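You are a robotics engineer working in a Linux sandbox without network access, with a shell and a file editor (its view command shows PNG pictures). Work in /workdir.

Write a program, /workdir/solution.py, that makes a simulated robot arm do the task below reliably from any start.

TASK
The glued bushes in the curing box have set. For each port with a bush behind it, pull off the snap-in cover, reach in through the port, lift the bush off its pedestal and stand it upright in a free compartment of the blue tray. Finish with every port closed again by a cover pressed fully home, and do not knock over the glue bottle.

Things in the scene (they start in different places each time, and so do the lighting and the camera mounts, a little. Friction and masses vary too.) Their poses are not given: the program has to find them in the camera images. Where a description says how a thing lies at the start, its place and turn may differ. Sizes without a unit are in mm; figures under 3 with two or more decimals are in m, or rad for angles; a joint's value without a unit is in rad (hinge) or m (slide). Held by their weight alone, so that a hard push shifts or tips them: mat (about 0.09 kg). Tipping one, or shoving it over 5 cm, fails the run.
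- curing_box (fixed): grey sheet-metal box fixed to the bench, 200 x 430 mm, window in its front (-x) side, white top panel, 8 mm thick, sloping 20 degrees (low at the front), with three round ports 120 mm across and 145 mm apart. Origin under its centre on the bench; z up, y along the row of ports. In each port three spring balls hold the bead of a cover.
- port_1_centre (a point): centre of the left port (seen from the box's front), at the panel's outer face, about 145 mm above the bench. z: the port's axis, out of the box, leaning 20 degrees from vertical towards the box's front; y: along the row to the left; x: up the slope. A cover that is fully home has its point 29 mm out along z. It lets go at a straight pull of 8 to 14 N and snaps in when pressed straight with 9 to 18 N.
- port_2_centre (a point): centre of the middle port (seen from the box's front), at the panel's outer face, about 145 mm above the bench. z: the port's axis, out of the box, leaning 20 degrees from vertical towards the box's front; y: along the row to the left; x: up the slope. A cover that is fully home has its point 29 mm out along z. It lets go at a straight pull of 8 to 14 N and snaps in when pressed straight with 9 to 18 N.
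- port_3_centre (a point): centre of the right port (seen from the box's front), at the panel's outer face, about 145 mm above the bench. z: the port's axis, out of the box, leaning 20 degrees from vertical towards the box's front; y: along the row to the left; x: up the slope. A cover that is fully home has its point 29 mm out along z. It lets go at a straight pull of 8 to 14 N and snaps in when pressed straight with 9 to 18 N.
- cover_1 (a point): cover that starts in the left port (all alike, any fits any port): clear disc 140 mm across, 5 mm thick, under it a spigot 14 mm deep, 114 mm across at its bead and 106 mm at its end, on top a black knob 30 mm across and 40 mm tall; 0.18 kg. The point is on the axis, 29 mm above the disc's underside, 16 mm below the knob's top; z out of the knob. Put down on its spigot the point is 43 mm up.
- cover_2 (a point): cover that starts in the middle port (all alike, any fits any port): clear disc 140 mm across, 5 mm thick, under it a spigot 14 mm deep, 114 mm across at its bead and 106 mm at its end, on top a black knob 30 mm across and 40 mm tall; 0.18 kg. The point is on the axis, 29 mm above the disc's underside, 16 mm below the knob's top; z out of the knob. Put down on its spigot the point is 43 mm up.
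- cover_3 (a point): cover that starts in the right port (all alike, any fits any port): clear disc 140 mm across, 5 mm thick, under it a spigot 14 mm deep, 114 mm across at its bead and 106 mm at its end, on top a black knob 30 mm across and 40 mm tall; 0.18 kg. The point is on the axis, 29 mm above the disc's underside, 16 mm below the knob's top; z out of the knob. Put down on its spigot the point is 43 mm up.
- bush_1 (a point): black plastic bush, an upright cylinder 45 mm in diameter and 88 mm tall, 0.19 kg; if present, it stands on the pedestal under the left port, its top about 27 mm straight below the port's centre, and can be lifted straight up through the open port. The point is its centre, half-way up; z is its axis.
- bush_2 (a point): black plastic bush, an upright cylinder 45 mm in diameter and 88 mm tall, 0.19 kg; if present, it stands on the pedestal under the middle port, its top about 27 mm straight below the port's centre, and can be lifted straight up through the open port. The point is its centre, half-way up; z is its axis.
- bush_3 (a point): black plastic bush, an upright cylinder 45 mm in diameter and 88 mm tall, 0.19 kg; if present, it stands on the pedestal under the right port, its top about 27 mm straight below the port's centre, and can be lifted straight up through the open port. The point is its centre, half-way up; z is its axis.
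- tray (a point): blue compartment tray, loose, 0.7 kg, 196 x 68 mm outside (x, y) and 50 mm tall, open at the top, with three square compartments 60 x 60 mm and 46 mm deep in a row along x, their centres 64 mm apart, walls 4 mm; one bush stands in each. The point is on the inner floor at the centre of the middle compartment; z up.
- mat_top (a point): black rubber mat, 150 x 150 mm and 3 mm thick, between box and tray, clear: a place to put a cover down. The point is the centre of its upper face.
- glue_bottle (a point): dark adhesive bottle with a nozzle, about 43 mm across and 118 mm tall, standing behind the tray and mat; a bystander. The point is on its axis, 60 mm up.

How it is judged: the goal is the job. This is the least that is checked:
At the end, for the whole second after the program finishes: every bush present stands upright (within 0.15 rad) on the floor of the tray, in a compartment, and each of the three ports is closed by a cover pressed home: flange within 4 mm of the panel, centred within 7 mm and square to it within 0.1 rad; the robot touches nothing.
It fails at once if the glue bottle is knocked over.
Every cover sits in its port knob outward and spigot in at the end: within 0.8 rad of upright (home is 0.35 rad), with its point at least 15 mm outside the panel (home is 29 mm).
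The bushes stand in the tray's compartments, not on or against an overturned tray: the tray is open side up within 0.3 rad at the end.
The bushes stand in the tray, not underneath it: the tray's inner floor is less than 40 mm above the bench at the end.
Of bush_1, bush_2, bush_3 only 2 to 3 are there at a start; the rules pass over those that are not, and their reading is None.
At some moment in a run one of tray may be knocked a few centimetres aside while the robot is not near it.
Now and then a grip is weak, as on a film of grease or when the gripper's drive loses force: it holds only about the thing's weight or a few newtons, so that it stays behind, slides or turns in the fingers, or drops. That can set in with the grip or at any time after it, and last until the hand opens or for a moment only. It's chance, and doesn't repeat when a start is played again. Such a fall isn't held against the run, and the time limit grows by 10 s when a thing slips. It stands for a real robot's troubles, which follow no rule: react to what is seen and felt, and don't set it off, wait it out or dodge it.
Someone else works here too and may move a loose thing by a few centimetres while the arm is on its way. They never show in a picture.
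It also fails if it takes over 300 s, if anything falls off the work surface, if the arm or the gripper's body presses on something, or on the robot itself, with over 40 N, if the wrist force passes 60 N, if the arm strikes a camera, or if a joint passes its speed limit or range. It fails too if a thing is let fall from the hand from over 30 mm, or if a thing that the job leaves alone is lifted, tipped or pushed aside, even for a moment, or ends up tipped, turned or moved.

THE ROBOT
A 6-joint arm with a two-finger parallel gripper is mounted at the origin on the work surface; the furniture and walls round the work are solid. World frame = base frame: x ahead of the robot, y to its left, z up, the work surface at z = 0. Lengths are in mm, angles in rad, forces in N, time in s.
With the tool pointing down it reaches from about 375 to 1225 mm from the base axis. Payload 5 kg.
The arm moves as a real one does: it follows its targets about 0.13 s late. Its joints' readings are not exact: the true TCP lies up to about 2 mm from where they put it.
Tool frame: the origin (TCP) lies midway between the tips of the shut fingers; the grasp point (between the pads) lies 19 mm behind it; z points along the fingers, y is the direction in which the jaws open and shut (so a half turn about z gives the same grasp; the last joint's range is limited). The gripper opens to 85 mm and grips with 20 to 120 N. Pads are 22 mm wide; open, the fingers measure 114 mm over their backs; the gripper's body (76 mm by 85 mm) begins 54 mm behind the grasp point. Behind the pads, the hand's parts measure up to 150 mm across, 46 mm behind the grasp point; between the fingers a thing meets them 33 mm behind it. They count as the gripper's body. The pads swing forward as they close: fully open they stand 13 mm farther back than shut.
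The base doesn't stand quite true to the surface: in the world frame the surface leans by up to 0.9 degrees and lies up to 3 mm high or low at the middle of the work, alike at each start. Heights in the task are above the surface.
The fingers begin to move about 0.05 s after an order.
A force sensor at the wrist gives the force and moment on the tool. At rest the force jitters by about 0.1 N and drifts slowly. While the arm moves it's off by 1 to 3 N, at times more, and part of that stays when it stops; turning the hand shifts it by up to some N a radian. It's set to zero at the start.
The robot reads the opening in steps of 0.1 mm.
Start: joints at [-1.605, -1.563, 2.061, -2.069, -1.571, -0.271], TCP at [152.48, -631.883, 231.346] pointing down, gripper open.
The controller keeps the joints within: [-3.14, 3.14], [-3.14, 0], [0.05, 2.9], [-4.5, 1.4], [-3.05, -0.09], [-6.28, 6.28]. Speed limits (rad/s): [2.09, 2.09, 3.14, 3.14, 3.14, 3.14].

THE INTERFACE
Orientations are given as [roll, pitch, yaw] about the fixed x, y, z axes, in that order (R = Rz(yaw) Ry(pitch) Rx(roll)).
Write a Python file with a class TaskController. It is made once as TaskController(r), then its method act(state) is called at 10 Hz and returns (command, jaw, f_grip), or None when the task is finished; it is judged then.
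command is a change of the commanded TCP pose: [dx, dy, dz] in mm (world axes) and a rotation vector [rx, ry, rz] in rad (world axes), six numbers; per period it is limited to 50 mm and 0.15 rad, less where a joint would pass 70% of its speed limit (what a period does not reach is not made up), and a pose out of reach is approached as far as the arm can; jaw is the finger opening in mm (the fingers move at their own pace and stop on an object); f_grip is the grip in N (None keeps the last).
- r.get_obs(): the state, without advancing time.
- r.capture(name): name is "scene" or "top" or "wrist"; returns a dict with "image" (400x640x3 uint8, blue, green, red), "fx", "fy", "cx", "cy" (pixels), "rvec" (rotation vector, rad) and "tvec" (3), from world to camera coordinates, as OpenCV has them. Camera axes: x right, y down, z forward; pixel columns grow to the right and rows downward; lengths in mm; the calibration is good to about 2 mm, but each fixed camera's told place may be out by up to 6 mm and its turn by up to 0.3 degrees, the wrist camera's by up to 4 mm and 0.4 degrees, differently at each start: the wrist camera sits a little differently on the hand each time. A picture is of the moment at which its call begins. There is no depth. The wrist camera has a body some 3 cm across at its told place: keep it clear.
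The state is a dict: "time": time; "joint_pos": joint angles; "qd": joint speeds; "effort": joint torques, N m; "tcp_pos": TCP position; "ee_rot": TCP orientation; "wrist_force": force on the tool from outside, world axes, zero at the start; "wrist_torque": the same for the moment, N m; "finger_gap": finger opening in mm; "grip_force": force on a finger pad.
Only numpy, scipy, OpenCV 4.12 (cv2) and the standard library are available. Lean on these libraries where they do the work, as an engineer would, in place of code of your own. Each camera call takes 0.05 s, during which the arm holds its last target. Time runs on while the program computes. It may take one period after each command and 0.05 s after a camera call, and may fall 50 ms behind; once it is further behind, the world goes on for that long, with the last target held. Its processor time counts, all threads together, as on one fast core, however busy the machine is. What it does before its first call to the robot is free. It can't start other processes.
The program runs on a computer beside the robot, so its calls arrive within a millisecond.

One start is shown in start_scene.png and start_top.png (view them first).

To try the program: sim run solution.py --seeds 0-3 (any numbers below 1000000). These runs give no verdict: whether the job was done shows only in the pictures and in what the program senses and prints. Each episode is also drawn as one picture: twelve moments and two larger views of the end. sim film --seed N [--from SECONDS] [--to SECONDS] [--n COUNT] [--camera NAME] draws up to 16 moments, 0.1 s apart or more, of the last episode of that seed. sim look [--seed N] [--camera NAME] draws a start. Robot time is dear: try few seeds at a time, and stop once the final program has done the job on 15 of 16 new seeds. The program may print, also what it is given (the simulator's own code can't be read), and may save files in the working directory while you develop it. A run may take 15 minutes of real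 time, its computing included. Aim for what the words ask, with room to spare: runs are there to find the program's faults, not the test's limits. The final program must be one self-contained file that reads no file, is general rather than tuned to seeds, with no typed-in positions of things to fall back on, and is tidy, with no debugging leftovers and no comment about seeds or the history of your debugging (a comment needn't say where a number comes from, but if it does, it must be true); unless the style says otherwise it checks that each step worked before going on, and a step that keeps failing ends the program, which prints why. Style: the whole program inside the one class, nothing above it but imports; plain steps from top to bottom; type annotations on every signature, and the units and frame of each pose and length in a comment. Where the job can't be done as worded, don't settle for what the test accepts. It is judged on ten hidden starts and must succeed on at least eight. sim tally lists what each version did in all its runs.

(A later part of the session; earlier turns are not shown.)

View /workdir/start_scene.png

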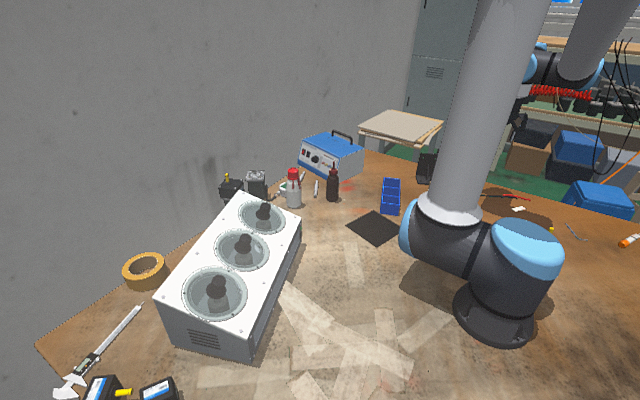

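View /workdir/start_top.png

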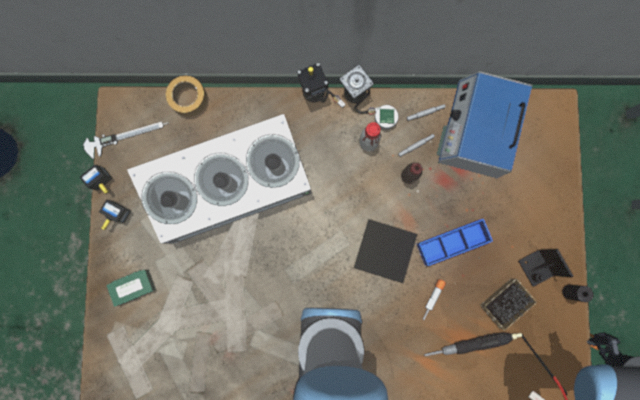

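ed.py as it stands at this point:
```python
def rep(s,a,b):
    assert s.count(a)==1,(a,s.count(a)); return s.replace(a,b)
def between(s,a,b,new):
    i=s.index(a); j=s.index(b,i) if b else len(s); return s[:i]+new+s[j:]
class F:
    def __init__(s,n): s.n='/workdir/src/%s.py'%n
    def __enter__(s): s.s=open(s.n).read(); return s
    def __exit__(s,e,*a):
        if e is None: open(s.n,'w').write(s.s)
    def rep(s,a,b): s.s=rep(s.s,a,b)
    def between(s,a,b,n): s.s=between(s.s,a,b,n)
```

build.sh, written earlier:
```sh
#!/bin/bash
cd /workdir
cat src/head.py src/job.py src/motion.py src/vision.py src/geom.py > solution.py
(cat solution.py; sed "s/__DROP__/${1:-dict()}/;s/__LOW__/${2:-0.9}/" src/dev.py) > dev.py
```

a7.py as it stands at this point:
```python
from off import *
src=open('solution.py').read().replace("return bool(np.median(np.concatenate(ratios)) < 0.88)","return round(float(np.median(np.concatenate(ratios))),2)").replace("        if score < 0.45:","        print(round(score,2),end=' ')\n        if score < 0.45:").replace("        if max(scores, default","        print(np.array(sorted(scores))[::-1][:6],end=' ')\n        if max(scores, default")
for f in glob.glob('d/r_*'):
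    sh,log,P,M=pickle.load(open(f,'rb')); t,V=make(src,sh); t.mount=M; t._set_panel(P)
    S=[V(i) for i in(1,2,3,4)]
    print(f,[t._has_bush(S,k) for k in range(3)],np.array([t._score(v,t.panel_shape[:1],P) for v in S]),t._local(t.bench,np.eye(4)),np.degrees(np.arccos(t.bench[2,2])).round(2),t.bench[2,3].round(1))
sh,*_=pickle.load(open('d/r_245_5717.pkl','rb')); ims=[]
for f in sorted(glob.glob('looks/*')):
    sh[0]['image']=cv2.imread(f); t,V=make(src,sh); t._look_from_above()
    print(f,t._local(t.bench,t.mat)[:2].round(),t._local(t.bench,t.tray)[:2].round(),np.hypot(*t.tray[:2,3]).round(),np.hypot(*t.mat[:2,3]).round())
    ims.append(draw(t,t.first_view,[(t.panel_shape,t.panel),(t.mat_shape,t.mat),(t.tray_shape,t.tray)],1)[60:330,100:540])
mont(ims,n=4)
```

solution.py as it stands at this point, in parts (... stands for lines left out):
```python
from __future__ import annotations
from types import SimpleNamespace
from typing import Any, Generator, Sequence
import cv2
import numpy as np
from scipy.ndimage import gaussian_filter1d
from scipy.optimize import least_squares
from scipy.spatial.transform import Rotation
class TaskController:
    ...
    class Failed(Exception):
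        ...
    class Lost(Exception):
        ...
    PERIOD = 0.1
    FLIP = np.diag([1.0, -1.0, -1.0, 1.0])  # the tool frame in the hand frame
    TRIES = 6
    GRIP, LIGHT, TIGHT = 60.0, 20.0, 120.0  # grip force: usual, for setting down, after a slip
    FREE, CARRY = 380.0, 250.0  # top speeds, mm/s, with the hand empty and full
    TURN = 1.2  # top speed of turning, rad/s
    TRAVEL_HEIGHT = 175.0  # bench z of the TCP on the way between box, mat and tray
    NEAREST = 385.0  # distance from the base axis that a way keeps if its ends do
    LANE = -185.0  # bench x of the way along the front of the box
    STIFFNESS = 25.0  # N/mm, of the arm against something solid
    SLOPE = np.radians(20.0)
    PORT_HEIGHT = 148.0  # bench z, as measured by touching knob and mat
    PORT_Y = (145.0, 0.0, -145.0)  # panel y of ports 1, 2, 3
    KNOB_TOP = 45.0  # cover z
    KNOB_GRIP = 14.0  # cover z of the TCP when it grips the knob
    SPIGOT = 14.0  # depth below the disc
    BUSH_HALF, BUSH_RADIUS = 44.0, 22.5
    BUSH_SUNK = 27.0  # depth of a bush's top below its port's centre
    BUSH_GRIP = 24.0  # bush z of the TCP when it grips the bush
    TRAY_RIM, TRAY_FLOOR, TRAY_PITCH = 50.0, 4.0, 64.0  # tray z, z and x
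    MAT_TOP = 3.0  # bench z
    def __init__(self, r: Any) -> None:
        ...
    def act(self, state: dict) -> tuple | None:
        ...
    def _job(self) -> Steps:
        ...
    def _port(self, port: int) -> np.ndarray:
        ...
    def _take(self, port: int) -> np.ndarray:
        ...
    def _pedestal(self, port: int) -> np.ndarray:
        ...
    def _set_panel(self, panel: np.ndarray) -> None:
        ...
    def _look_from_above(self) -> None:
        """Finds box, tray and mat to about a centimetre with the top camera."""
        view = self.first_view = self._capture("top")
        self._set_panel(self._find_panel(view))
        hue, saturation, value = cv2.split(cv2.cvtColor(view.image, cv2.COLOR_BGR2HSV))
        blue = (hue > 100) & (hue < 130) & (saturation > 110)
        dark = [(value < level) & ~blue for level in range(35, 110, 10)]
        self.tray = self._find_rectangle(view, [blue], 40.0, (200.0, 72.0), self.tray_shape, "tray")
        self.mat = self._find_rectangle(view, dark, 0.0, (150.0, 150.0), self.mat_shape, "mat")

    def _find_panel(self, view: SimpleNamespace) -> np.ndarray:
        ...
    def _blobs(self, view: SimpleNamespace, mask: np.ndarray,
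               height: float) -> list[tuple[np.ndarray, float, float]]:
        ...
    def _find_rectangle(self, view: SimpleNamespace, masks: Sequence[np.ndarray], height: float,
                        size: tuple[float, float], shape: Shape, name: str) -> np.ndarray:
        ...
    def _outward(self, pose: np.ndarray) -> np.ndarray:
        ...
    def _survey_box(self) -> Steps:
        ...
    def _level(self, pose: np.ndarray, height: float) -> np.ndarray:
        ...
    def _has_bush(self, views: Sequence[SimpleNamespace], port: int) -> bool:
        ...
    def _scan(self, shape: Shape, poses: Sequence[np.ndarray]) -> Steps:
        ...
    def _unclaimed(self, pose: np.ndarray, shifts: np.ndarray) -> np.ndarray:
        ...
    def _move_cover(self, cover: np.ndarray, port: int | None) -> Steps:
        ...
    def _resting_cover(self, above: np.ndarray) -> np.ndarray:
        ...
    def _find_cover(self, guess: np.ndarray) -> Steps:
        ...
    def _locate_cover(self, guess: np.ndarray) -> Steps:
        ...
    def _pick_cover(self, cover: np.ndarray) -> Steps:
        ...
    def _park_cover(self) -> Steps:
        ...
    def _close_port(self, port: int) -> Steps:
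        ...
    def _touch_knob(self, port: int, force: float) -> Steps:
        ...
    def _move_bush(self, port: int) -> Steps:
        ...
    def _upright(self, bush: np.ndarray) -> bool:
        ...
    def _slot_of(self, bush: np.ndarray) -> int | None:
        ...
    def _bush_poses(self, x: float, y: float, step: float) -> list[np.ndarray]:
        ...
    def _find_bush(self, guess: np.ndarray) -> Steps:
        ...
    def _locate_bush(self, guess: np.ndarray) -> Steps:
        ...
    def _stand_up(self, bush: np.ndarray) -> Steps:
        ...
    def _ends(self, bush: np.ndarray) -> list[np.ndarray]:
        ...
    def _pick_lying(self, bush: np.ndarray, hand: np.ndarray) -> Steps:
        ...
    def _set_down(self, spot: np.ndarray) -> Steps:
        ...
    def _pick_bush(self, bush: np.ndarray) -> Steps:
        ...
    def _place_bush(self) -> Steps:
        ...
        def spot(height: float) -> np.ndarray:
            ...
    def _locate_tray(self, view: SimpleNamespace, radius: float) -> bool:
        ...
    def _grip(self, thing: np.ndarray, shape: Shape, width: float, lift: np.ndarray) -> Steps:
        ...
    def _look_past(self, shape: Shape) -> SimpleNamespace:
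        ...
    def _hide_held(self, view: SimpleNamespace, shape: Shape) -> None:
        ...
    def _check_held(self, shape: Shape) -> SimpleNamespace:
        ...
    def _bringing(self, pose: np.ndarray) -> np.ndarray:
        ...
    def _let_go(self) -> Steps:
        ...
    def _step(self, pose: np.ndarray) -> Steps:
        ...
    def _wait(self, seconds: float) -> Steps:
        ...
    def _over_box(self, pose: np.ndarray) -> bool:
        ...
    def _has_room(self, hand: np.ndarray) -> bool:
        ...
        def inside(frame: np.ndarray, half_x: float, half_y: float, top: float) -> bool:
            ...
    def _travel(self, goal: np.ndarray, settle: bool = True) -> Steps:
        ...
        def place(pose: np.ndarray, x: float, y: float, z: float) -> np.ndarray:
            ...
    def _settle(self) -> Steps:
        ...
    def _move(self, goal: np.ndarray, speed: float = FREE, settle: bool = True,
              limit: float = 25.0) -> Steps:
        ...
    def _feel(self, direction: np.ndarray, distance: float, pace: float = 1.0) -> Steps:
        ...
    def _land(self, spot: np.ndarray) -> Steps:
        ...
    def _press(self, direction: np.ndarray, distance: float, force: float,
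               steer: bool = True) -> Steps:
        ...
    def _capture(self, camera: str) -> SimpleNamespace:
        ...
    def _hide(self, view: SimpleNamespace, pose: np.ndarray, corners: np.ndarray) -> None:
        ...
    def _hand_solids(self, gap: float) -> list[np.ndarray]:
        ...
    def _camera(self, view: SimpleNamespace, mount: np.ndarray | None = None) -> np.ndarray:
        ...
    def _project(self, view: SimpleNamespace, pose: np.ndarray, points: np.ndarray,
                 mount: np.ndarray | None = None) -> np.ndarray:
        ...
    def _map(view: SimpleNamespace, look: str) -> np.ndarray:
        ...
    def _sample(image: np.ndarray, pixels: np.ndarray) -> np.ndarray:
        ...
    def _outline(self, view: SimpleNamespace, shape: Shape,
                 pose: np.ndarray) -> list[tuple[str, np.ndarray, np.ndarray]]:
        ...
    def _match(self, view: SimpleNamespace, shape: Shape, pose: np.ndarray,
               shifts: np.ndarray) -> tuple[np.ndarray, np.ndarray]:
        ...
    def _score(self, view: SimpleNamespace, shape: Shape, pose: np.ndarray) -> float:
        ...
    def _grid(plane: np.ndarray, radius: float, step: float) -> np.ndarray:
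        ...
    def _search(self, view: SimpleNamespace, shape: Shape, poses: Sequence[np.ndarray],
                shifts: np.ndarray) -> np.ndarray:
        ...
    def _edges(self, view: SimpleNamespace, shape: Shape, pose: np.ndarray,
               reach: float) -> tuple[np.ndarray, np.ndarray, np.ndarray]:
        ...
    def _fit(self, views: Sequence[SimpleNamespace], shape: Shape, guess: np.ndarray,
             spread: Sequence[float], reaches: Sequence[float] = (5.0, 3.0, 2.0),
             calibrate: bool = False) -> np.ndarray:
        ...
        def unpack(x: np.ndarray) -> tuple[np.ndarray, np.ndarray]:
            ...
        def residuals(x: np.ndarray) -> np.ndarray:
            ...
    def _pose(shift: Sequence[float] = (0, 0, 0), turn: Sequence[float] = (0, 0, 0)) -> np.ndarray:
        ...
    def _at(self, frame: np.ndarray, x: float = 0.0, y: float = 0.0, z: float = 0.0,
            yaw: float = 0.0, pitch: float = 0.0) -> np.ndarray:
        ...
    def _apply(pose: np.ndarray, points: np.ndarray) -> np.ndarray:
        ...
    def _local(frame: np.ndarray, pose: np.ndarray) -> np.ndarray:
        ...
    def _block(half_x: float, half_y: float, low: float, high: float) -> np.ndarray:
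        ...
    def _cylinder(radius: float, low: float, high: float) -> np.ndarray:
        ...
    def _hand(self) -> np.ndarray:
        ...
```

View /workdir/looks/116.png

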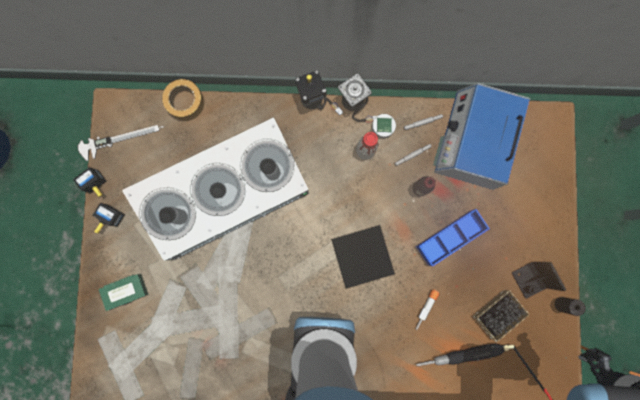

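```bash
cd /workdir; python3 - <<'E'
from ed import *
with F('job') as f:
    f.between("        hue, saturation, value =","        self.mat = self._find_rect",'''        blue = [self._map(view, "blue") > level for level in (0.4, 0.7, 1.0, 1.4)]
        dark = [(view.image.max(axis=2) < level) & ~blue[1] for level in range(35, 130, 10)]
        self.tray = self._find_rectangle(view, blue, 40.0, (200.0, 72.0), self.tray_shape, "tray")
''')
    f.rep("< 0.88)","< 0.97)")
E
./build.sh; sed -i 's/< 0.88/< 0.97/' a7.py; for s in $(seq 124 139); do p=$(sim look --seed $s --camera top | sed 's/picture: //'); mv $p looks/$s.png; done; sed -i 's/mont(ims,n=4)/mont([cv2.resize(i,None,fx=.85,fy=.85) for i in ims],n=5)/' a7.py; python3 a7.py | tail -40
```

View /workdir/pics/a.png

```bash
cd /workdir; cat src/head.py src/job.py | head -c 29500
```

```text
0.76 [1.   1.   0.21] [1. 1. 1. 1. 1. 1.] looks/100.png [-310. -392.] [-338. -611.] 595.0 455.0
0.76 [0.99 0.99 0.99 0.99 0.24] [0.98 0.98 0.98 0.98 0.98 0.98] looks/101.png [-278. -252.] [-351. -417.] 514.0 443.0
0.72 [1.   1.   1.   0.24 0.  ] [1. 1. 1. 1. 1. 1.] looks/102.png [-300. -327.] [-272. -547.] 641.0 458.0
0.76 [1.   1.   1.   1.   0.25] [1. 1. 1. 1. 1. 1.] looks/103.png [-221. -206.] [-399. -450.] 549.0 485.0
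0.75 [1.   1.   1.   1.   0.23 0.  ] [1. 1. 1. 1. 1. 1.] looks/104.png [-332. -310.] [-402. -542.] 627.0 472.0
0.76 [1.  1.  1.  0.2] [1. 1. 1. 1. 1. 1.] looks/105.png [-292. -267.] [-356. -432.] 525.0 461.0
0.76 [1.   1.   1.   0.23] [1. 1. 1. 1. 1. 1.] looks/106.png [-252. -142.] [-309. -321.] 500.0 447.0
0.8 [1.   1.   1.   1.   0.25 0.01] [1. 1. 1. 1. 1. 1.] looks/107.png [-198. -201.] [-327. -457.] 583.0 502.0
0.74 [1.   1.   1.   1.   0.21 0.  ] [1. 1. 1. 1. 1. 1.] looks/108.png [-277. -212.] [-399. -467.] 570.0 471.0
0.76 [1.   1.   1.   0.06] [1. 1. 1. 1. 1. 1.] looks/109.png [-273. -267.] [-269. -475.] 556.0 421.0
0.71 [1.   1.   1.   0.26] [1.  1.  1.  1.  1.  0.3] looks/110.png [-256. -309.] [-259. -522.] 551.0 431.0
0.81 [1.   1.   1.   1.   0.05 0.01] [1.   1.   1.   1.   1.   0.49] looks/111.png [-310. -361.] [-399. -523.] 607.0 508.0
0.77 [1.   1.   1.   0.27 0.  ] [1. 1. 1. 1. 1. 1.] looks/112.png [-229. -248.] [-362. -341.] 467.0 491.0
0.8 [0.96 0.96 0.95 0.22] [1.   0.99 0.99 0.99 0.99 0.98] looks/113.png [-292. -304.] [-340. -510.] 553.0 454.0
0.78 [1.   1.   1.   0.23] [1. 1. 1. 1. 1. 1.] looks/114.png [-250. -252.] [-296. -430.] 553.0 470.0
0.75 [1.   1.   1.   1.   0.24] [1. 1. 1. 1. 1. 1.] looks/115.png [-232. -291.] [-354. -493.] 594.0 525.0
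0.77 [1.   1.   0.05] [1. 1. 1. 1. 1. 1.] looks/116.png [-334. -274.] [-401. -528.] 576.0 421.0
0.74 [1.   1.   1.   1.   0.23 0.19] [1.   1.   0.99 0.99 0.99 0.42] looks/117.png [-339. -328.] [-393. -586.] 610.0 440.0
0.76 [0.99 0.99 0.99 0.99 0.24] [0.99 0.99 0.99 0.99 0.99 0.99] looks/118.png [-215. -217.] [-281. -388.] 491.0 482.0
0.76 [1.   1.   1.   1.   0.24] [1. 1. 1. 1. 1. 1.] looks/119.png [-231. -242.] [-278. -446.] 532.0 453.0
0.75 [1.   1.   1.   1.   0.24] [1. 1. 1. 1. 1. 1.] looks/120.png [-288. -283.] [-364. -456.] 581.0 502.0
0.77 [0.99 0.99 0.99 0.17] [0.98 0.98 0.98 0.21 0.17] looks/121.png [-249. -210.] [-297. -465.] 535.0 434.0
0.77 [1.   1.   1.   0.17] [0.97 0.97 0.97 0.5  0.2  0.15] looks/122.png [-152. -252.] [-213. -416.] 571.0 543.0
0.72 [1.   1.   1.   1.   0.16] [1. 1. 1. 1. 1. 1.] looks/123.png [-230. -195.] [-264. -451.] 576.0 467.0
0.74 [1.   1.   1.   1.   0.16 0.11] [1. 1. 1. 1. 1. 1.] looks/124.png [-331. -363.] [-402. -598.] 601.0 440.0
0.79 [1. 1. 1.] [1. 1. 1. 1. 1. 1.] looks/125.png [-231. -368.] [-263. -552.] 653.0 552.0
0.73 [1.   1.   1.   1.   0.24] [1. 1. 1. 1. 1. 1.] looks/126.png [-276. -231.] [-394. -480.] 566.0 465.0
0.8 [1.   1.   1.   0.23 0.01] [1. 1. 1. 1. 1. 1.] looks/127.png [-310. -275.] [-389. -449.] 577.0 478.0
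0.74 [1.   1.   1.   1.   0.19] [1.   1.   0.47] looks/128.png [-211. -257.] [-320. -523.] 616.0 525.0
0.75 [1.   1.   1.   0.06] [1. 1. 1. 1. 1. 1.] looks/129.png [-285. -245.] [-342. -426.] 539.0 450.0
0.72 [0.99 0.99 0.99 0.16] [1.   1.   1.   1.   1.   0.49] looks/130.png [-264. -306.] [-336. -465.] 568.0 504.0
0.77 [0.99 0.99 0.99 0.01] [1. 1. 1. 1. 1. 1.] looks/131.png [-292. -295.] [-363. -528.] 611.0 475.0
0.76 [1.   1.   1.   0.23] [1.   1.   1.   1.   1.   0.47] looks/132.png [-352. -340.] [-417. -540.] 589.0 463.0
0.8 [1.   1.   1.   0.25] [1. 1. 1. 1. 1. 1.] looks/133.png [-289. -262.] [-325. -520.] 631.0 467.0
0.77 [1.   1.   1.   1.   0.12 0.03] [1.   1.   1.   1.   1.   0.56] looks/134.png [-216. -175.] [-323. -530.] 610.0 436.0
0.77 [0.99 0.99 0.99] [0.98 0.98 0.98 0.98 0.98 0.98] looks/135.png [-229. -150.] [-299. -336.] 559.0 498.0
0.79 [0.98 0.98 0.98 0.22] [0.99 0.99 0.99 0.99 0.99 0.44] looks/136.png [-234. -196.] [-333. -371.] 493.0 468.0
0.75 [1.   1.   1.   0.22] [1. 1. 1. 1. 1. 1.] looks/137.png [-238. -206.] [-451. -535.] 617.0 501.0
0.78 [1.   1.   1.   0.07] [1. 1. 1. 1. 1. 1.] looks/138.png [-286. -313.] [-398. -505.] 594.0 509.0
0.78 [1.   1.   1.   1.   0.05 0.  ] [1.   1.   1.   1.   1.   0.57] looks/139.png [-259. -251.] [-328. -492.] 516.0 413.0
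```

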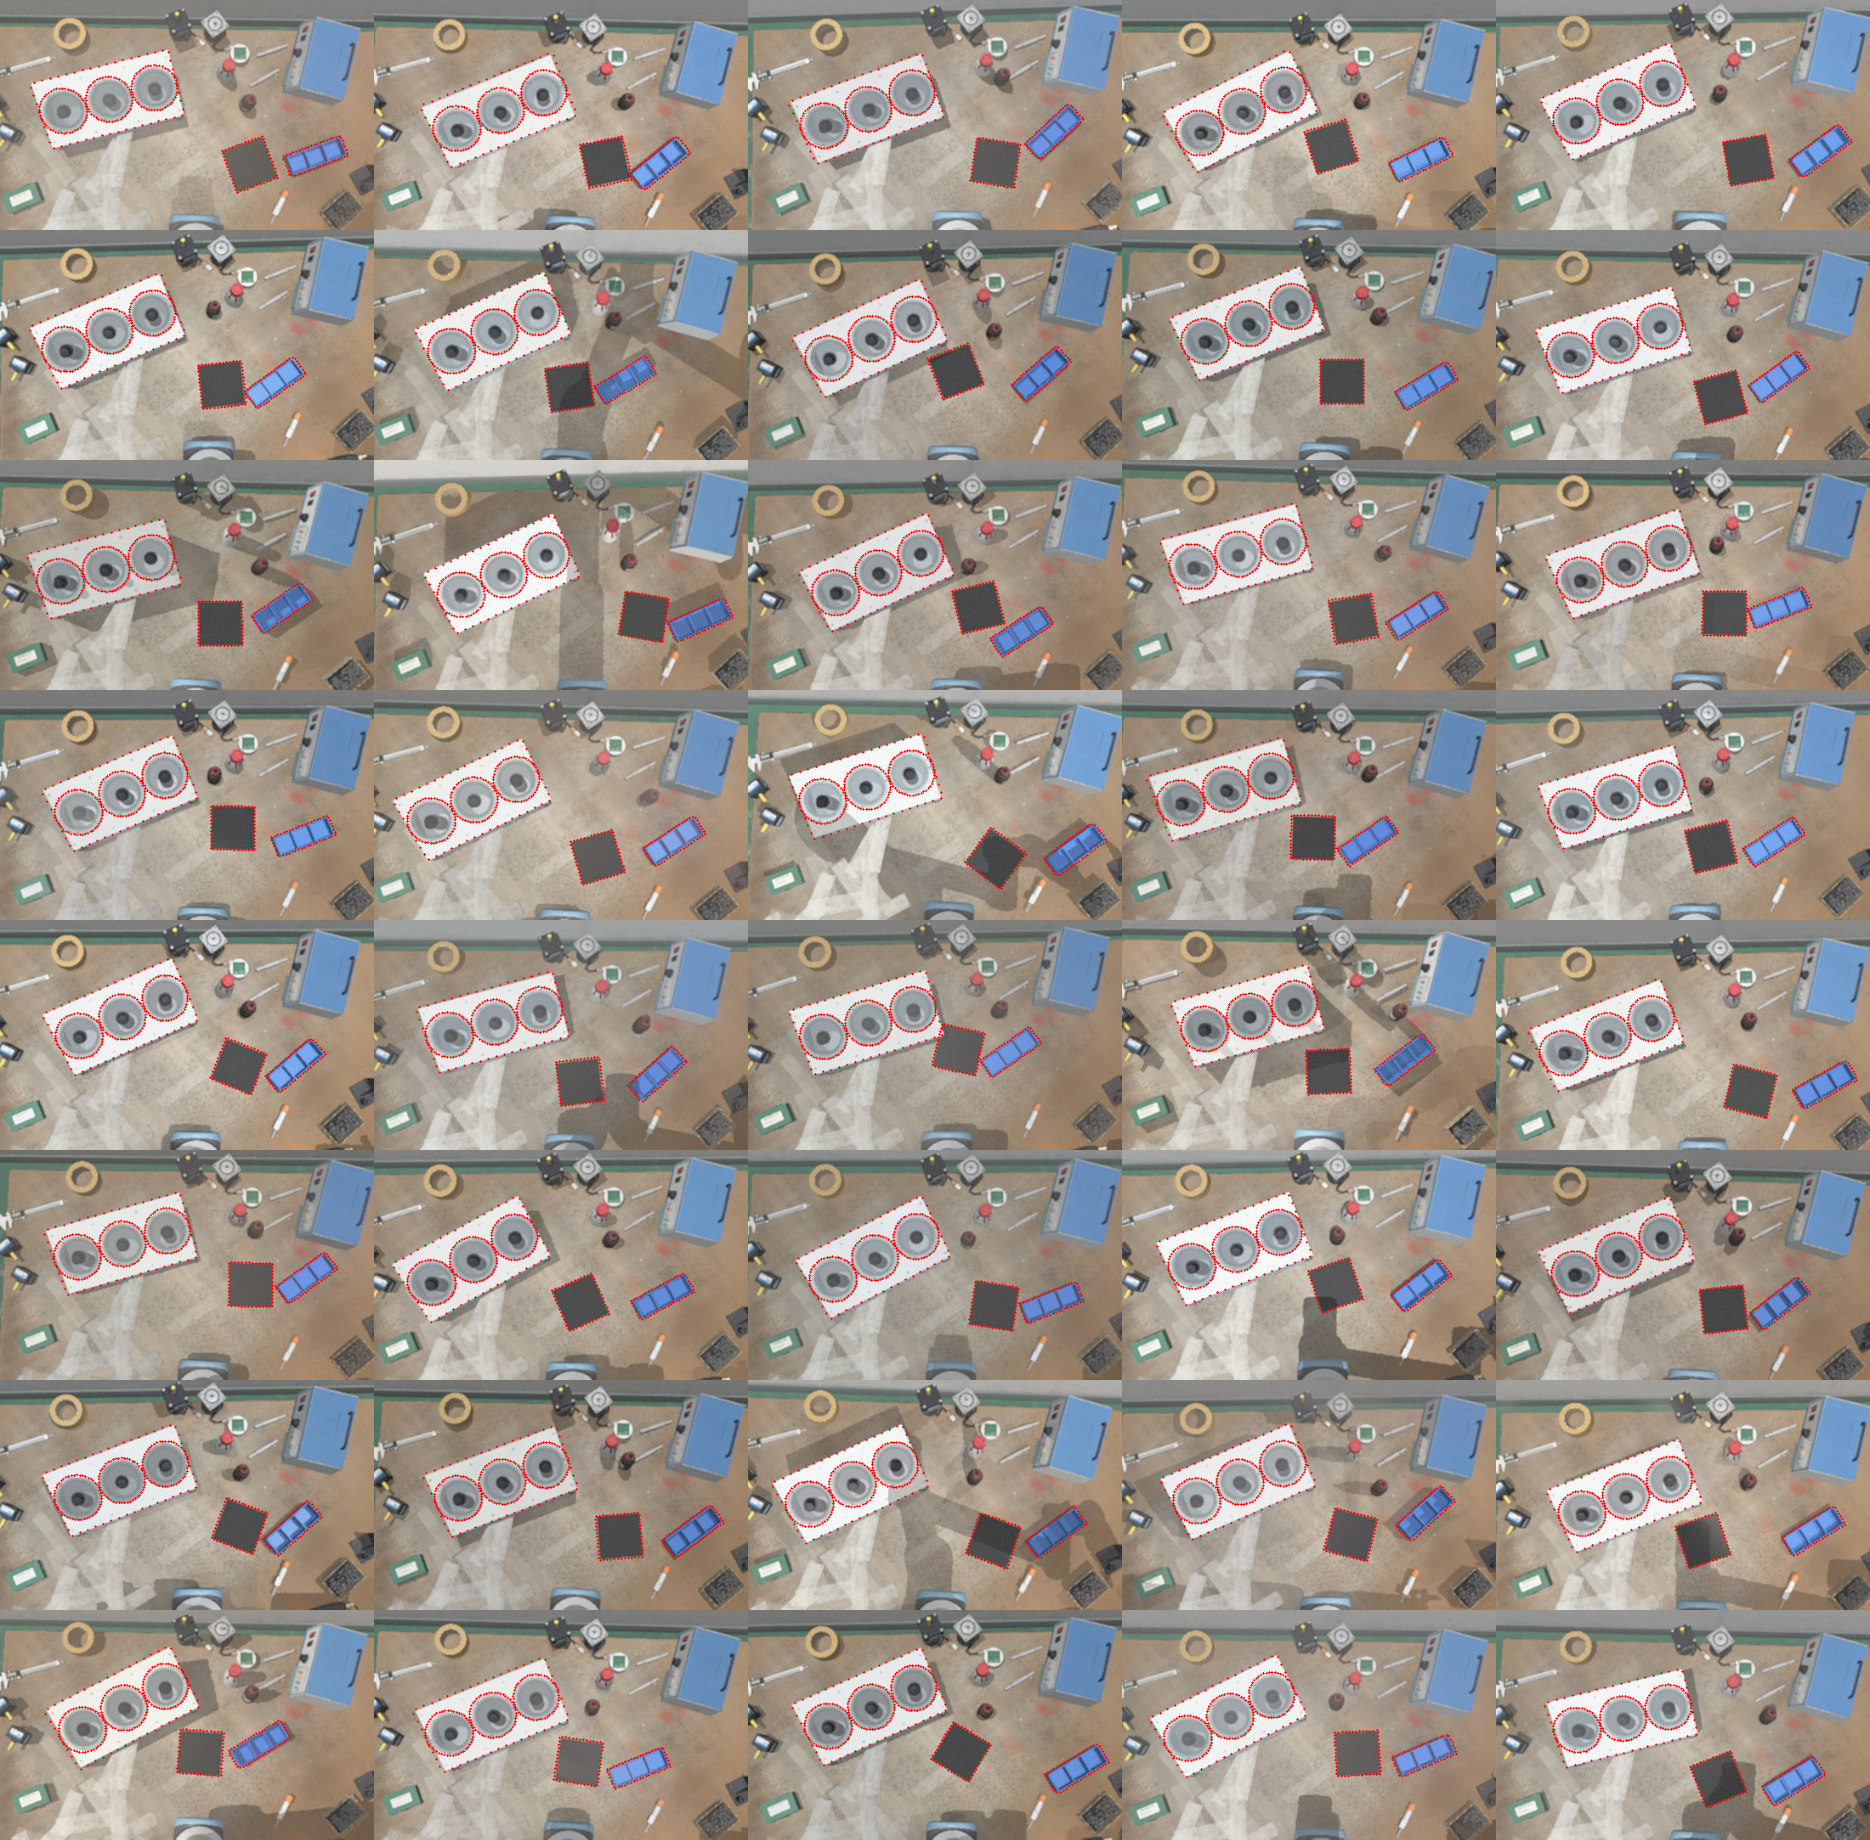

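```text
from __future__ import annotations

from types import SimpleNamespace
from typing import Any, Generator, Sequence

import cv2
import numpy as np
from scipy.ndimage import gaussian_filter1d
from scipy.optimize import least_squares
from scipy.spatial.transform import Rotation


class TaskController:
    """Moves the bushes from the curing box to the tray and closes the box again.

    Lengths are in mm, angles in rad, forces in N, times in s. A pose is a 4x4 matrix, in the
    world frame unless its comment says otherwise. The frames used are:
      panel  centre of the middle port; z out of the box, x up the slope, y to the left
      port   the same at each port's centre
      bench  on the bench under the box's centre; z up, y along the row of ports
      cover  centre of the disc's underside; z out of the knob (equals the port frame when home)
      bush   its centre; z along its axis
      tray   on the bench under its centre; z up, x along the compartments
      hand   the TCP; z back towards the wrist, x towards the camera (the tool frame, flipped)
    """

    Steps = Generator[tuple, None, Any]  # yields one robot command per period
    Shape = list[tuple[str, np.ndarray]]  # convex solids: (look of the edge, corners in mm)

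    class Failed(Exception):
        """The job cannot go on."""

    class Lost(Exception):
        """The thing being handled is not where it should be and has to be found again."""

    PERIOD = 0.1
    FLIP = np.diag([1.0, -1.0, -1.0, 1.0])  # the tool frame in the hand frame
    TRIES = 6
    GRIP, LIGHT, TIGHT = 60.0, 20.0, 120.0  # grip force: usual, for setting down, after a slip
    FREE, CARRY = 380.0, 250.0  # top speeds, mm/s, with the hand empty and full
    TURN = 1.2  # top speed of turning, rad/s
    TRAVEL_HEIGHT = 175.0  # bench z of the TCP on the way between box, mat and tray
    NEAREST = 385.0  # distance from the base axis that a way keeps if its ends do
    LANE = -185.0  # bench x of the way along the front of the box
    STIFFNESS = 25.0  # N/mm, of the arm against something solid

    SLOPE = np.radians(20.0)
    PORT_HEIGHT = 148.0  # bench z, as measured by touching knob and mat
    PORT_Y = (145.0, 0.0, -145.0)  # panel y of ports 1, 2, 3
    KNOB_TOP = 45.0  # cover z
    KNOB_GRIP = 14.0  # cover z of the TCP when it grips the knob
    SPIGOT = 14.0  # depth below the disc
    BUSH_HALF, BUSH_RADIUS = 44.0, 22.5
    BUSH_SUNK = 27.0  # depth of a bush's top below its port's centre
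    BUSH_GRIP = 24.0  # bush z of the TCP when it grips the bush
    TRAY_RIM, TRAY_FLOOR, TRAY_PITCH = 50.0, 4.0, 64.0  # tray z, z and x
    MAT_TOP = 3.0  # bench z

    def __init__(self, r: Any) -> None:
        self.robot = r
        self.state = r.get_obs()
        self.target = self._hand()  # commanded hand pose
        self.home = self.target.copy()  # hand pose that leaves the top camera a clear view
        self.jaw = 85.0
        self.force = self.GRIP
        self.held: np.ndarray | None = None  # pose, in the hand frame, of the thing gripped
        self.width = 0.0  # finger opening at which it was gripped
        self.mount = np.eye(4)  # correction of the wrist camera's pose, in its own frame
        self.panel = self.bench = self.mat = self.tray = np.eye(4)  # set by the first look
        self.first_view = SimpleNamespace()
        self.settled: list[np.ndarray] = []  # poses of the covers that are not being handled
        self.filled: list[int] = []  # compartments in use, as multiples of TRAY_PITCH in tray x

        self.panel_shape = [("white", self._block(106.8, 215.3, 0.0, 0.0))] + [
            ("line", self._cylinder(71.2, 0.4, 0.4) + (0.0, y, 0.0)) for y in self.PORT_Y]
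        self.knob_shape = [("dark", self._cylinder(21.0, 5.0, 8.0)),
                           ("dark", self._cylinder(15.0, 5.0, self.KNOB_TOP))]
        self.cover_shape = self.knob_shape + [("clear", self._cylinder(70.0, 0.0, 5.0))]
        self.bush_shape = [
            ("dark", self._cylinder(self.BUSH_RADIUS - 0.5, -self.BUSH_HALF, self.BUSH_HALF))]
        self.tray_shape = [("blue", self._block(98.0, 34.0, 0.0, self.TRAY_RIM))]
        self.mat_shape = [("dark", self._block(75.0, 75.0, 0.0, self.MAT_TOP))]
        self.script = self._job()

    def act(self, state: dict) -> tuple | None:
        self.state = state
        try:
            return next(self.script, None)
        except self.Failed as reason:
            print(f"Stopped at {state['time']:.1f} s: {reason}")
            return None

    # ------------------------------------------------------------------ the job

    def _job(self) -> Steps:
        """The first cover waits on the mat; each later one closes the port emptied before it."""
        self._look_from_above()
        ports = yield from self._survey_box()
        self.settled = [self._port(port) for port in range(3)]
        spare = yield from self._move_cover(self._take(ports[0]), None)
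        self.settled.append(spare)
        yield from self._move_bush(ports[0])
        for emptied, port in zip(ports, ports[1:]):
            self.settled.append((yield from self._move_cover(self._take(port), emptied)))
            yield from self._move_bush(port)
        self.settled = [cover for cover in self.settled if cover is not spare]
        yield from self._move_cover(spare, ports[-1])
        yield from self._settle()
        print(f"Done at {self.state['time']:.1f} s: {len(ports)} bushes moved, all ports closed.")

    def _port(self, port: int) -> np.ndarray:
        return self._at(self.panel, y=self.PORT_Y[port])

    def _take(self, port: int) -> np.ndarray:
        """Strikes this port's cover from the settled ones and returns its pose."""
        cover = self._port(port)
        self.settled = [other for other in self.settled if not np.allclose(other, cover)]
        return cover

    def _pedestal(self, port: int) -> np.ndarray:
        """The pose of a bush that stands under this port."""
        return self._at(self.bench, y=self.PORT_Y[port],
                        z=self.PORT_HEIGHT - self.BUSH_SUNK - self.BUSH_HALF)

    def _set_panel(self, panel: np.ndarray) -> None:
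        self.panel = panel
        self.bench = self._at(self._at(panel, pitch=self.SLOPE), z=-self.PORT_HEIGHT)

    # ------------------------------------------------------------------ finding the things

    def _look_from_above(self) -> None:
        """Finds box, tray and mat to about a centimetre with the top camera."""
        view = self.first_view = self._capture("top")
        self._set_panel(self._find_panel(view))
        blue = [self._map(view, "blue") > level for level in (0.4, 0.7, 1.0, 1.4)]
        dark = [(view.image.max(axis=2) < level) & ~blue[1] for level in range(35, 130, 10)]
        self.tray = self._find_rectangle(view, blue, 40.0, (200.0, 72.0), self.tray_shape, "tray")
        self.mat = self._find_rectangle(view, dark, 0.0, (150.0, 150.0), self.mat_shape, "mat")

    def _find_panel(self, view: SimpleNamespace) -> np.ndarray:
        """Matches a drawing of the panel against a plan view of the arm's reach."""
        cell, half = 5.0, 250.0
        x, y = np.meshgrid(np.arange(0.0, 1200.0, cell), np.arange(-1000.0, 1000.0, cell))
        ground = np.dstack([x, y, np.full_like(x, self.PORT_HEIGHT)])
        plan = self._sample(self._map(view, "white"), self._project(view, np.eye(4), ground))
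        u, v = np.meshgrid(*[np.arange(-half, half + 1.0, cell)] * 2)
        matches = []
        for yaw in np.radians(np.arange(-88.0, 90.0, 4.0)):
            across, along = u * np.cos(yaw) + v * np.sin(yaw), v * np.cos(yaw) - u * np.sin(yaw)
            radius = np.min([np.hypot(across, along - port) for port in self.PORT_Y], axis=0)
            drawing = np.select([radius < 20, radius < 66, (abs(across) < 100) & (abs(along) < 215)],
                                [0.1, 0.55, 1.0], 0.35).astype(np.float32)
            _, score, _, (i, j) = cv2.minMaxLoc(
                cv2.matchTemplate(plan, drawing, cv2.TM_CCOEFF_NORMED))
            matches.append((score, x[j, i] + half, y[j, i] + half, yaw))
        score, box_x, box_y, yaw = max(matches)
        if score < 0.45:
            raise self.Failed("the top camera does not show the box")
        guess = self._at(np.eye(4), box_x, box_y, self.PORT_HEIGHT, yaw, -self.SLOPE)
        return self._fit([view], self.panel_shape, guess, (8, 8, 0, 0, 0, 0.05), (6.0, 4.0, 3.0))

    def _blobs(self, view: SimpleNamespace, mask: np.ndarray,
               height: float) -> list[tuple[np.ndarray, float, float]]:
        """Pose on the bench (x along the longer side), length and width of each blob in a mask.

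        The blobs are measured in the plane at bench z = `height`.
        """
        mask = cv2.morphologyEx(mask.astype(np.uint8), cv2.MORPH_OPEN, np.ones((3, 3), np.uint8))
        camera = np.linalg.inv(self._camera(view) @ self.bench)  # in the bench frame
        blobs = []
        for contour in cv2.findContours(mask, cv2.RETR_EXTERNAL, cv2.CHAIN_APPROX_SIMPLE)[0]:
            rays = np.c_[(contour[:, 0] - view.centre) / view.focal, np.ones(len(contour))]
            rays = rays @ camera[:3, :3].T
            points = camera[:3, 3] + rays * (height - camera[2, 3]) / rays[:, 2:]
            (x, y), (a, b), angle = cv2.minAreaRect(points[:, :2].astype(np.float32))
            yaw = np.radians(angle if a >= b else angle + 90.0)
            blobs.append((self._at(self.bench, x, y, yaw=yaw), max(a, b), min(a, b)))
        return blobs

    def _find_rectangle(self, view: SimpleNamespace, masks: Sequence[np.ndarray], height: float,
                        size: tuple[float, float], shape: Shape, name: str) -> np.ndarray:
        """The pose of the blob of about this size whose outline fits `shape` best."""
        poses = [self._fit([view], shape, pose, (10, 10, 0, 0, 0, 0.1), (6.0, 4.0, 2.0))
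                 for mask in masks for pose, length, width in self._blobs(view, mask, height)
                 if abs(length - size[0]) + abs(width - size[1]) < 70.0]
        scores = [self._score(view, shape, pose) for pose in poses]
        if max(scores, default=0.0) < 0.6:
            raise self.Failed(f"the top camera does not show the {name}")
        return self._outward(poses[int(np.argmax(scores))])

    def _outward(self, pose: np.ndarray) -> np.ndarray:
        """The pose, or its half turn about z if that makes x point away from the robot's base."""
        return pose if pose[:2, 0] @ pose[:2, 3] >= 0 else self._at(pose, yaw=np.pi)

    def _survey_box(self) -> Steps:
        """Measures the box and the wrist camera's mount; returns the ports that have a bush."""
        yield from self._move(self._at(self.bench, -120.0, -450.0, 330.0, yaw=-1.0), settle=False)
        views = []
        for pose in (self._at(self.panel, 0.0, -20.0, 150.0, yaw=-1.3),
                     self._at(self.panel, -40.0, 0.0, 130.0),
                     self._at(self.panel, 0.0, 20.0, 150.0, yaw=1.3),
                     self._at(self.bench, z=self.PORT_HEIGHT + 170.0)):
            yield from self._move(pose)
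            views.append(self._capture("wrist"))
        panel = self._fit(views, self.panel_shape, self.panel, (8, 8, 8, 0.02, 0.02, 0.03),
                          (16.0, 10.0, 6.0, 3.0, 2.0), calibrate=True)
        self._set_panel(panel)
        if min(self._score(view, self.panel_shape[:1], panel) for view in views) < 0.6:
            raise self.Failed("the wrist camera does not show the panel where it should be")
        ports = [port for port in range(3) if self._has_bush(views, port)]
        print("Bushes behind ports", [port + 1 for port in ports])
        if not ports:
            raise self.Failed("no bush is to be seen")

        # Pictures leave the height in doubt by a few mm; a touch on a knob settles it.
        error = yield from self._touch_knob(ports[0], 6.0)
        if abs(error) > 8.0:
            raise self.Failed("the first knob is not at the height at which it was seen")
        self._set_panel(self._fit(views, self.panel_shape, self._at(panel, z=error),
                                  (8, 8, 0, 0.02, 0.02, 0.03), (8.0, 5.0, 3.0, 2.0), calibrate=True))
        self.tray, self.mat = self._level(self.tray, 0.0), self._level(self.mat, 0.0)
        return ports

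    def _level(self, pose: np.ndarray, height: float) -> np.ndarray:
        """The pose set upright at bench z = `height`, keeping its place and its heading."""
        x, y, _ = self._local(self.bench, pose)
        heading = self.bench[:3, :3].T @ pose[:3, 0]
        return self._at(self.bench, x, y, height, yaw=np.arctan2(heading[1], heading[0]))

    def _has_bush(self, views: Sequence[SimpleNamespace], port: int) -> bool:
        """Whether, seen through the cover, the bush's place is darker than the rest of the box."""
        ratios = []
        for view in views:
            masks = []
            for pose, corners in ((self._port(port), self._cylinder(47.0, -8.0, -8.0)),
                                  (self._port(port), self._cylinder(25.0, 0.0, self.KNOB_TOP)),
                                  (self._pedestal(port), self._cylinder(17.0, -44.0, 44.0)),
                                  (self._pedestal(port), self._cylinder(27.0, -48.0, 48.0))):
                pixels = self._project(view, pose, corners).round().astype(np.int32)
                masks.append(cv2.fillConvexPoly(np.zeros_like(view.free),
                                                cv2.convexHull(pixels), 1.0) > 0)
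            window, knob, core, around = masks
            window &= ~knob & (view.free > 0)
            grey = cv2.cvtColor(view.image, cv2.COLOR_BGR2GRAY)
            bush, rest = grey[window & core], grey[window & ~around]
            if bush.size > 50 and rest.size > 50:
                ratios.append(bush / np.median(rest))
        if not ratios:
            raise self.Failed(f"cannot see behind port {port + 1}")
        return bool(np.median(np.concatenate(ratios)) < 0.97)

    def _scan(self, shape: Shape, poses: Sequence[np.ndarray]) -> Steps:
        """Looks with the top camera for a dark thing that was not there at the start.

        `poses` are the ways it may lie, given above the bench's origin. Returns up to three
        poses, the likeliest first.
        """
        yield from self._travel(self.home)
        view = self._capture("top")
        now, before = (cv2.blur(v.image.max(axis=2), (3, 3)).astype(np.float32)
                       for v in (view, self.first_view))
        before *= np.median(now / (before + 1.0))
        changed = cv2.morphologyEx((abs(now - before) > 25).astype(np.uint8), cv2.MORPH_OPEN,
                                   np.ones((3, 3), np.uint8))
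        likely = cv2.dilate(changed, np.ones((15, 15), np.uint8)) * (now < 0.65 * np.median(now))
        self._locate_tray(view, 110.0)
        found = []
        everywhere = self._grid(self.bench, 800.0, 4.0)
        for pose in poses:
            points = pose[:3, 3] + everywhere
            pixels = self._project(view, np.eye(4), points).round().astype(int)
            pixels = np.clip(pixels, 0, np.array(now.shape[::-1]) - 1)
            keep = likely[pixels[:, 1], pixels[:, 0]] > 0
            x, y, z = self._apply(np.linalg.inv(self.bench), points).T
            keep &= ((abs(x) < 100.0) & (abs(y) < 215.0)) == (z > 100.0)  # on the box or beside it
            shifts = self._unclaimed(pose, everywhere[keep])[:5000]
            if len(shifts):
                hits, seen = self._match(view, shape, pose, shifts)
                scores = hits / np.maximum(seen, 50.0)
                found += [(scores[i], self._pose(shifts[i]) @ pose)
                          for i in np.argsort(-scores)[:60] if scores[i] > 0.5]
        best: list[np.ndarray] = []
        for _, pose in sorted(found, key=lambda item: -item[0]):
            if all(np.linalg.norm((pose - other)[:2, 3]) > 60.0 for other in best):
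                best.append(pose)
        return best[:3]

    def _unclaimed(self, pose: np.ndarray, shifts: np.ndarray) -> np.ndarray:
        """The shifts (world axes) that do not put `pose` on a settled cover's knob or a finished bush."""
        bushes = [self._at(self.tray, x=slot * self.TRAY_PITCH) for slot in self.filled]
        for other in self.settled + bushes:
            shifts = shifts[np.linalg.norm((pose - other)[:2, 3] + shifts[:, :2], axis=1) > 35.0]
        return shifts

    # ------------------------------------------------------------------ covers

    def _move_cover(self, cover: np.ndarray, port: int | None) -> Steps:
        """Takes the cover near the pose `cover` to a port, or for None to the mat; returns its pose."""
        for _ in range(self.TRIES):
            try:
                cover = yield from self._find_cover(cover)
                yield from self._pick_cover(cover)
                if port is None:
                    return (yield from self._park_cover())
                yield from self._close_port(port)
                return self._port(port)
            except self.Lost as reason:
                print(f"{self.state['time']:.1f} s: {reason}")
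                cover = self._resting_cover(self._hand())
                yield from self._let_go()
        raise self.Failed("a cover could not be moved")

    def _resting_cover(self, above: np.ndarray) -> np.ndarray:
        """The pose of a cover that lies straight below `above`, on the panel or on the bench."""
        x, y, _ = self._local(self.bench, above)
        if abs(x) < 100.0 and abs(y) < 215.0:
            return self._at(self.panel, x / np.cos(self.SLOPE), y, 5.0)
        return self._at(self.bench, x, y, self.SPIGOT)

    def _find_cover(self, guess: np.ndarray) -> Steps:
        """Returns the pose of the cover being handled: near `guess`, or wherever it has fallen."""
        cover = yield from self._locate_cover(guess)
        if cover is not None:
            return cover
        poses = [self._at(self.bench, z=z) for z in (self.SPIGOT, self.PORT_HEIGHT)]
        for guess in (yield from self._scan(self.knob_shape, poses)):
            cover = yield from self._locate_cover(self._resting_cover(guess))
            if cover is not None:
                return cover
        raise self.Failed("the cover is nowhere to be seen with its knob up")

    def _locate_cover(self, guess: np.ndarray) -> Steps:
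        """Returns the pose of a cover within some centimetres of `guess`, or None.

        Covers that close a port for good or wait on the mat are passed over.
        """
        self.jaw = 60.0
        yield from self._travel(self._at(guess, x=-25.0, z=110.0))
        view = self._capture("wrist")
        shifts = self._unclaimed(guess, self._grid(guess, 90.0, 2.5))
        cover = self._search(view, self.cover_shape, [guess], shifts)
        cover = self._fit([view], self.cover_shape, cover, (5, 5, 5, 0.1, 0.1, 0))
        if self._score(view, self.knob_shape, cover) < 0.6:
            return None
        for port in range(3):
            if np.linalg.norm(self._local(self._port(port), cover)) < 15.0 \
                    and self._score(view, self.knob_shape, self._port(port)) > 0.85:
                return self._port(port)
        x, y, z = self._local(self.bench, cover)
        if abs(z - self.SPIGOT) < 7.0 and cover[:3, 2] @ self.bench[:3, 2] > np.cos(0.08):
            return self._level(cover, z)

        # It lies askew: a second picture from the side shows how.
        yield from self._move(self._at(guess, *self._local(guess, cover)[:2], 120.0, yaw=1.2))
        views = [view, self._capture("wrist")]
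        cover = self._fit(views, self.cover_shape, cover, (10, 10, 15, 0.3, 0.3, 0),
                          (14.0, 10.0, 6.0, 4.0, 3.0, 2.0))
        seen = min(self._score(view, self.knob_shape, cover) for view in views) > 0.75
        return cover if seen else None

    def _pick_cover(self, cover: np.ndarray) -> Steps:
        """Grips the knob and pulls straight."""
        yield from self._move(self._at(cover, z=self.KNOB_TOP + 15.0))
        if self._score(self._capture("wrist"), self.knob_shape, cover) < 0.6:
            raise self.Lost("the cover has moved")
        yield from self._move(self._at(cover, z=self.KNOB_GRIP + 8.0), 80.0)
        yield from self._feel(-cover[:3, 2], 8.0)
        yield from self._grip(cover, self.knob_shape, 30.0, 18.0 * cover[:3, 2])
        yield from self._move(self._at(self.target, z=15.0), self.CARRY, settle=False)

    def _park_cover(self) -> Steps:
        """Puts the cover in the hand on the mat; returns its pose."""
        x, y, _ = self._local(self.bench, self.mat)
        yield from self._travel(self._at(self.bench, x, y, self.TRAVEL_HEIGHT))
        view = self._check_held(self.knob_shape)
        mat = self._search(view, self.mat_shape,
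                           [self._at(self.mat, yaw=a) for a in np.arange(-0.3, 0.31, 0.06)],
                           self._grid(self.bench, 60.0, 4.0))
        if self._score(view, self.mat_shape, mat) > 0.5:
            self.mat = mat

        # A little off the mat's centre, on the side away from the tray.
        centre = self._local(self.bench, self.mat)
        away = centre - self._local(self.bench, self.tray)
        x, y, _ = centre + 12.0 * away / np.linalg.norm(away)
        spot = self._at(self.bench, x, y, self.MAT_TOP + self.SPIGOT)
        yield from self._move(self._bringing(self._at(spot, z=25.0)), self.CARRY)
        self._check_held(self.knob_shape)
        yield from self._land(spot)
        yield from self._let_go()
        cover = yield from self._locate_cover(spot)
        if cover is None:
            raise self.Lost("the cover is not on the mat")
        return cover

    def _close_port(self, port: int) -> Steps:
        """Presses the cover in the hand into a port and checks that it is home."""
        home = self._port(port)
        if self._over_box(self.target) and abs(self._local(home, self.target)[1]) > 190.0:
            clear = self.KNOB_TOP + self.SPIGOT + 20.0  # the cover's panel z for passing a knob
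            x, y, _ = self._local(self.panel, self.target @ self.held)
            for pose in (self._at(self.panel, x, y, clear), self._at(home, z=clear)):
                yield from self._move(self._bringing(pose), self.CARRY, settle=False)
        yield from self._travel(self._bringing(self._at(home, z=33.0)))
        self._check_held(self.knob_shape)
        yield from self._move(self._bringing(self._at(home, z=self.SPIGOT + 4.0)), 80.0)
        yield from self._press(-home[:3, 2], self.SPIGOT + 16.0, 20.0)
        yield from self._let_go()

        yield from self._move(self._at(home, x=-10.0, z=85.0))
        view = self._capture("wrist")
        cover = self._fit([view], self.knob_shape, home, (5, 5, 0, 0, 0, 0), (8.0, 5.0, 3.0))
        if self._score(view, self.knob_shape, cover) < 0.7 \
                or np.linalg.norm(self._local(home, cover)) > 5.0:
            raise self.Lost("the cover is not in the middle of its port")
        if abs((yield from self._touch_knob(port, 22.0))) > 3.0:
            raise self.Lost("the cover is not home")

    def _touch_knob(self, port: int, force: float) -> Steps:
        """Presses on a knob with shut fingers; returns how far it stands above home, along port z."""
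        home = self._port(port)
        self.jaw = 0.0
        yield from self._travel(self._at(home, z=self.KNOB_TOP + 25.0), settle=False)
        yield from self._move(self._at(home, z=self.KNOB_TOP + 10.0), 80.0)
        yield from self._press(-home[:3, 2], 20.0, force, steer=False)
        error = self._local(home, self._hand())[2] - self.KNOB_TOP
        yield from self._move(self._at(home, z=self.KNOB_TOP + 35.0), settle=False, limit=45.0)
        return float(error)

    # ------------------------------------------------------------------ bushes

    def _move_bush(self, port: int) -> Steps:
        """Takes the bush behind an open port to a free compartment."""
        bush = self._pedestal(port)
        for _ in range(self.TRIES):
            try:
                bush = yield from self._find_bush(bush)
                slot = self._slot_of(bush)
                if slot is not None:
                    self.filled.append(slot)
                    return
                if not self._upright(bush):
                    bush = yield from self._stand_up(bush)
                    bush = yield from self._find_bush(bush)
                if self._upright(bush):
                    yield from self._pick_bush(bush)
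                    yield from self._place_bush()
                    return
            except self.Lost as reason:
                print(f"{self.state['time']:.1f} s: {reason}")
                if np.linalg.norm(self._local(bush, self._hand())[:2]) > 50.0:
                    x, y, _ = self._local(self.bench, self._hand())
                    bush = self._at(self.bench, x, y, self.BUSH_HALF)
                yield from self._let_go()
        raise self.Failed(f"the bush from port {port + 1} could not be moved")

    def _upright(self, bush: np.ndarray) -> bool:
        return bool(abs(bush[:3, 2] @ self.bench[:3, 2]) > np.cos(0.25))

    def _slot_of(self, bush: np.ndarray) -> int | None:
        """The compartment on whose floor the bush stands, if any."""
        x, y, z = self._local(self.tray, bush)
        slot = round(x / self.TRAY_PITCH)
        stands = self._upright(bush) and z < self.TRAY_FLOOR + self.BUSH_HALF + 10.0
        return slot if stands and abs(slot) <= 1 and abs(y) < 20.0 else None

    def _bush_poses(self, x: float, y: float, step: float) -> list[np.ndarray]:
        """The ways a bush may rest at bench x, y: upright, or lying on the bench or on the tray."""
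        return [self._at(self.bench, x, y, self.BUSH_HALF)] + [
            self._at(self.bench, x, y, base + self.BUSH_RADIUS, yaw, np.pi / 2)
            for base in (0.0, self.TRAY_RIM) for yaw in np.arange(0.0, np.pi, step)]

    def _find_bush(self, guess: np.ndarray) -> Steps:
        """Returns the pose of the bush being handled: near `guess`, or wherever it has fallen."""
        self.jaw = 54.0
        x, y, _ = self._local(self.bench, guess)
        if abs(x) < 100.0 and abs(y) < 215.0:
            pedestal = self._pedestal(int(np.argmin(abs(np.array(self.PORT_Y) - y))))
            yield from self._travel(self._at(pedestal, x=-30.0, z=140.0))
            view = self._capture("wrist")
            bush = self._search(view, self.bush_shape, [pedestal], self._grid(pedestal, 10.0, 1.0))
            bush = self._fit([view], self.bush_shape, bush, (2, 2, 0, 0, 0, 0), (3.0, 2.0))
            if self._score(view, self.bush_shape, bush) > 0.55:
                return bush
        else:
            bush = yield from self._locate_bush(guess)
            if bush is not None:
                return bush
        for guess in (yield from self._scan(self.bush_shape, self._bush_poses(0.0, 0.0, 0.26))):
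            bush = yield from self._locate_bush(guess)
            if bush is not None:
                return bush
        raise self.Failed("the bush is nowhere to be seen")

    def _locate_bush(self, guess: np.ndarray) -> Steps:
        """Returns the pose of a loose bush within some centimetres of `guess`, or None."""
        x, y, _ = self._local(self.bench, guess)
        above = self._at(self.bench, x, y, 210.0)
        yield from self._travel(above)
        views = [self._capture("wrist")]
        shifts = self._unclaimed(above, self._grid(self.bench, 60.0, 4.0))
        bush = self._search(views[0], self.bush_shape, self._bush_poses(x, y, 0.2), shifts)
        spread = (10, 10, 10, 0.2, 0.2, 0)
        bush = self._fit(views, self.bush_shape, bush, spread, (8.0, 5.0, 3.0))
        if self._score(views[0], self.bush_shape, bush) < 0.6:
            return None
        x, y, _ = self._local(self.bench, bush)
        yield from self._move(self._at(self.bench, x, y, 210.0, yaw=1.3))
        views.append(self._capture("wrist"))
        bush = self._fit(views, self.bush_shape, bush, spread, (16.0, 12.0, 8.0, 5.0, 3.0, 2.0))
        if min(self._score(view, self.bush_shape, bush) for view in views) < 0.7:
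            return None
        if np.linalg.norm(self._local(self.tray, bush)) < 180.0:
            self._locate_tray(views[0], 70.0)

        # Resting flat on the bench or in the tray fixes its height and its tilt.
        x, y, z = self._local(self.bench, bush)
        axis = self.bench[:3, :3].T @ bush[:3, 2]
        if self._upright(bush):
            return self._at(self.bench, x, y, np.clip(z, self.BUSH_HALF, None))
        if z < self.BUSH_RADIUS + 6.0:
            return self._at(self.bench, x, y, self.BUSH_RADIUS, np.arctan2(axis[1], axis[0]), -np.pi / 2)
        return bush

    def _stand_up(self, bush: np.ndarray) -> Steps:
        """Stands a lying bush upright in front of the box, or at least lays it there; returns where.

        The hand grips it leaning 45 degrees one way and sets it down leaning 45 degrees the other.
        Where there is no room to lean, the bush is only carried to where there is.
        """
        place = self._at(self.bench, self.LANE - 5.0, 50.0)
        headings = (np.pi / 2, -np.pi / 2)
        standing = [self._at(place, z=self.BUSH_HALF, yaw=yaw) for yaw in headings]
        lying = [self._at(place, z=self.BUSH_RADIUS, yaw=yaw, pitch=-np.pi / 2) for yaw in headings]
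        # Each grip: its place along the bush, the hand's lean from th
```

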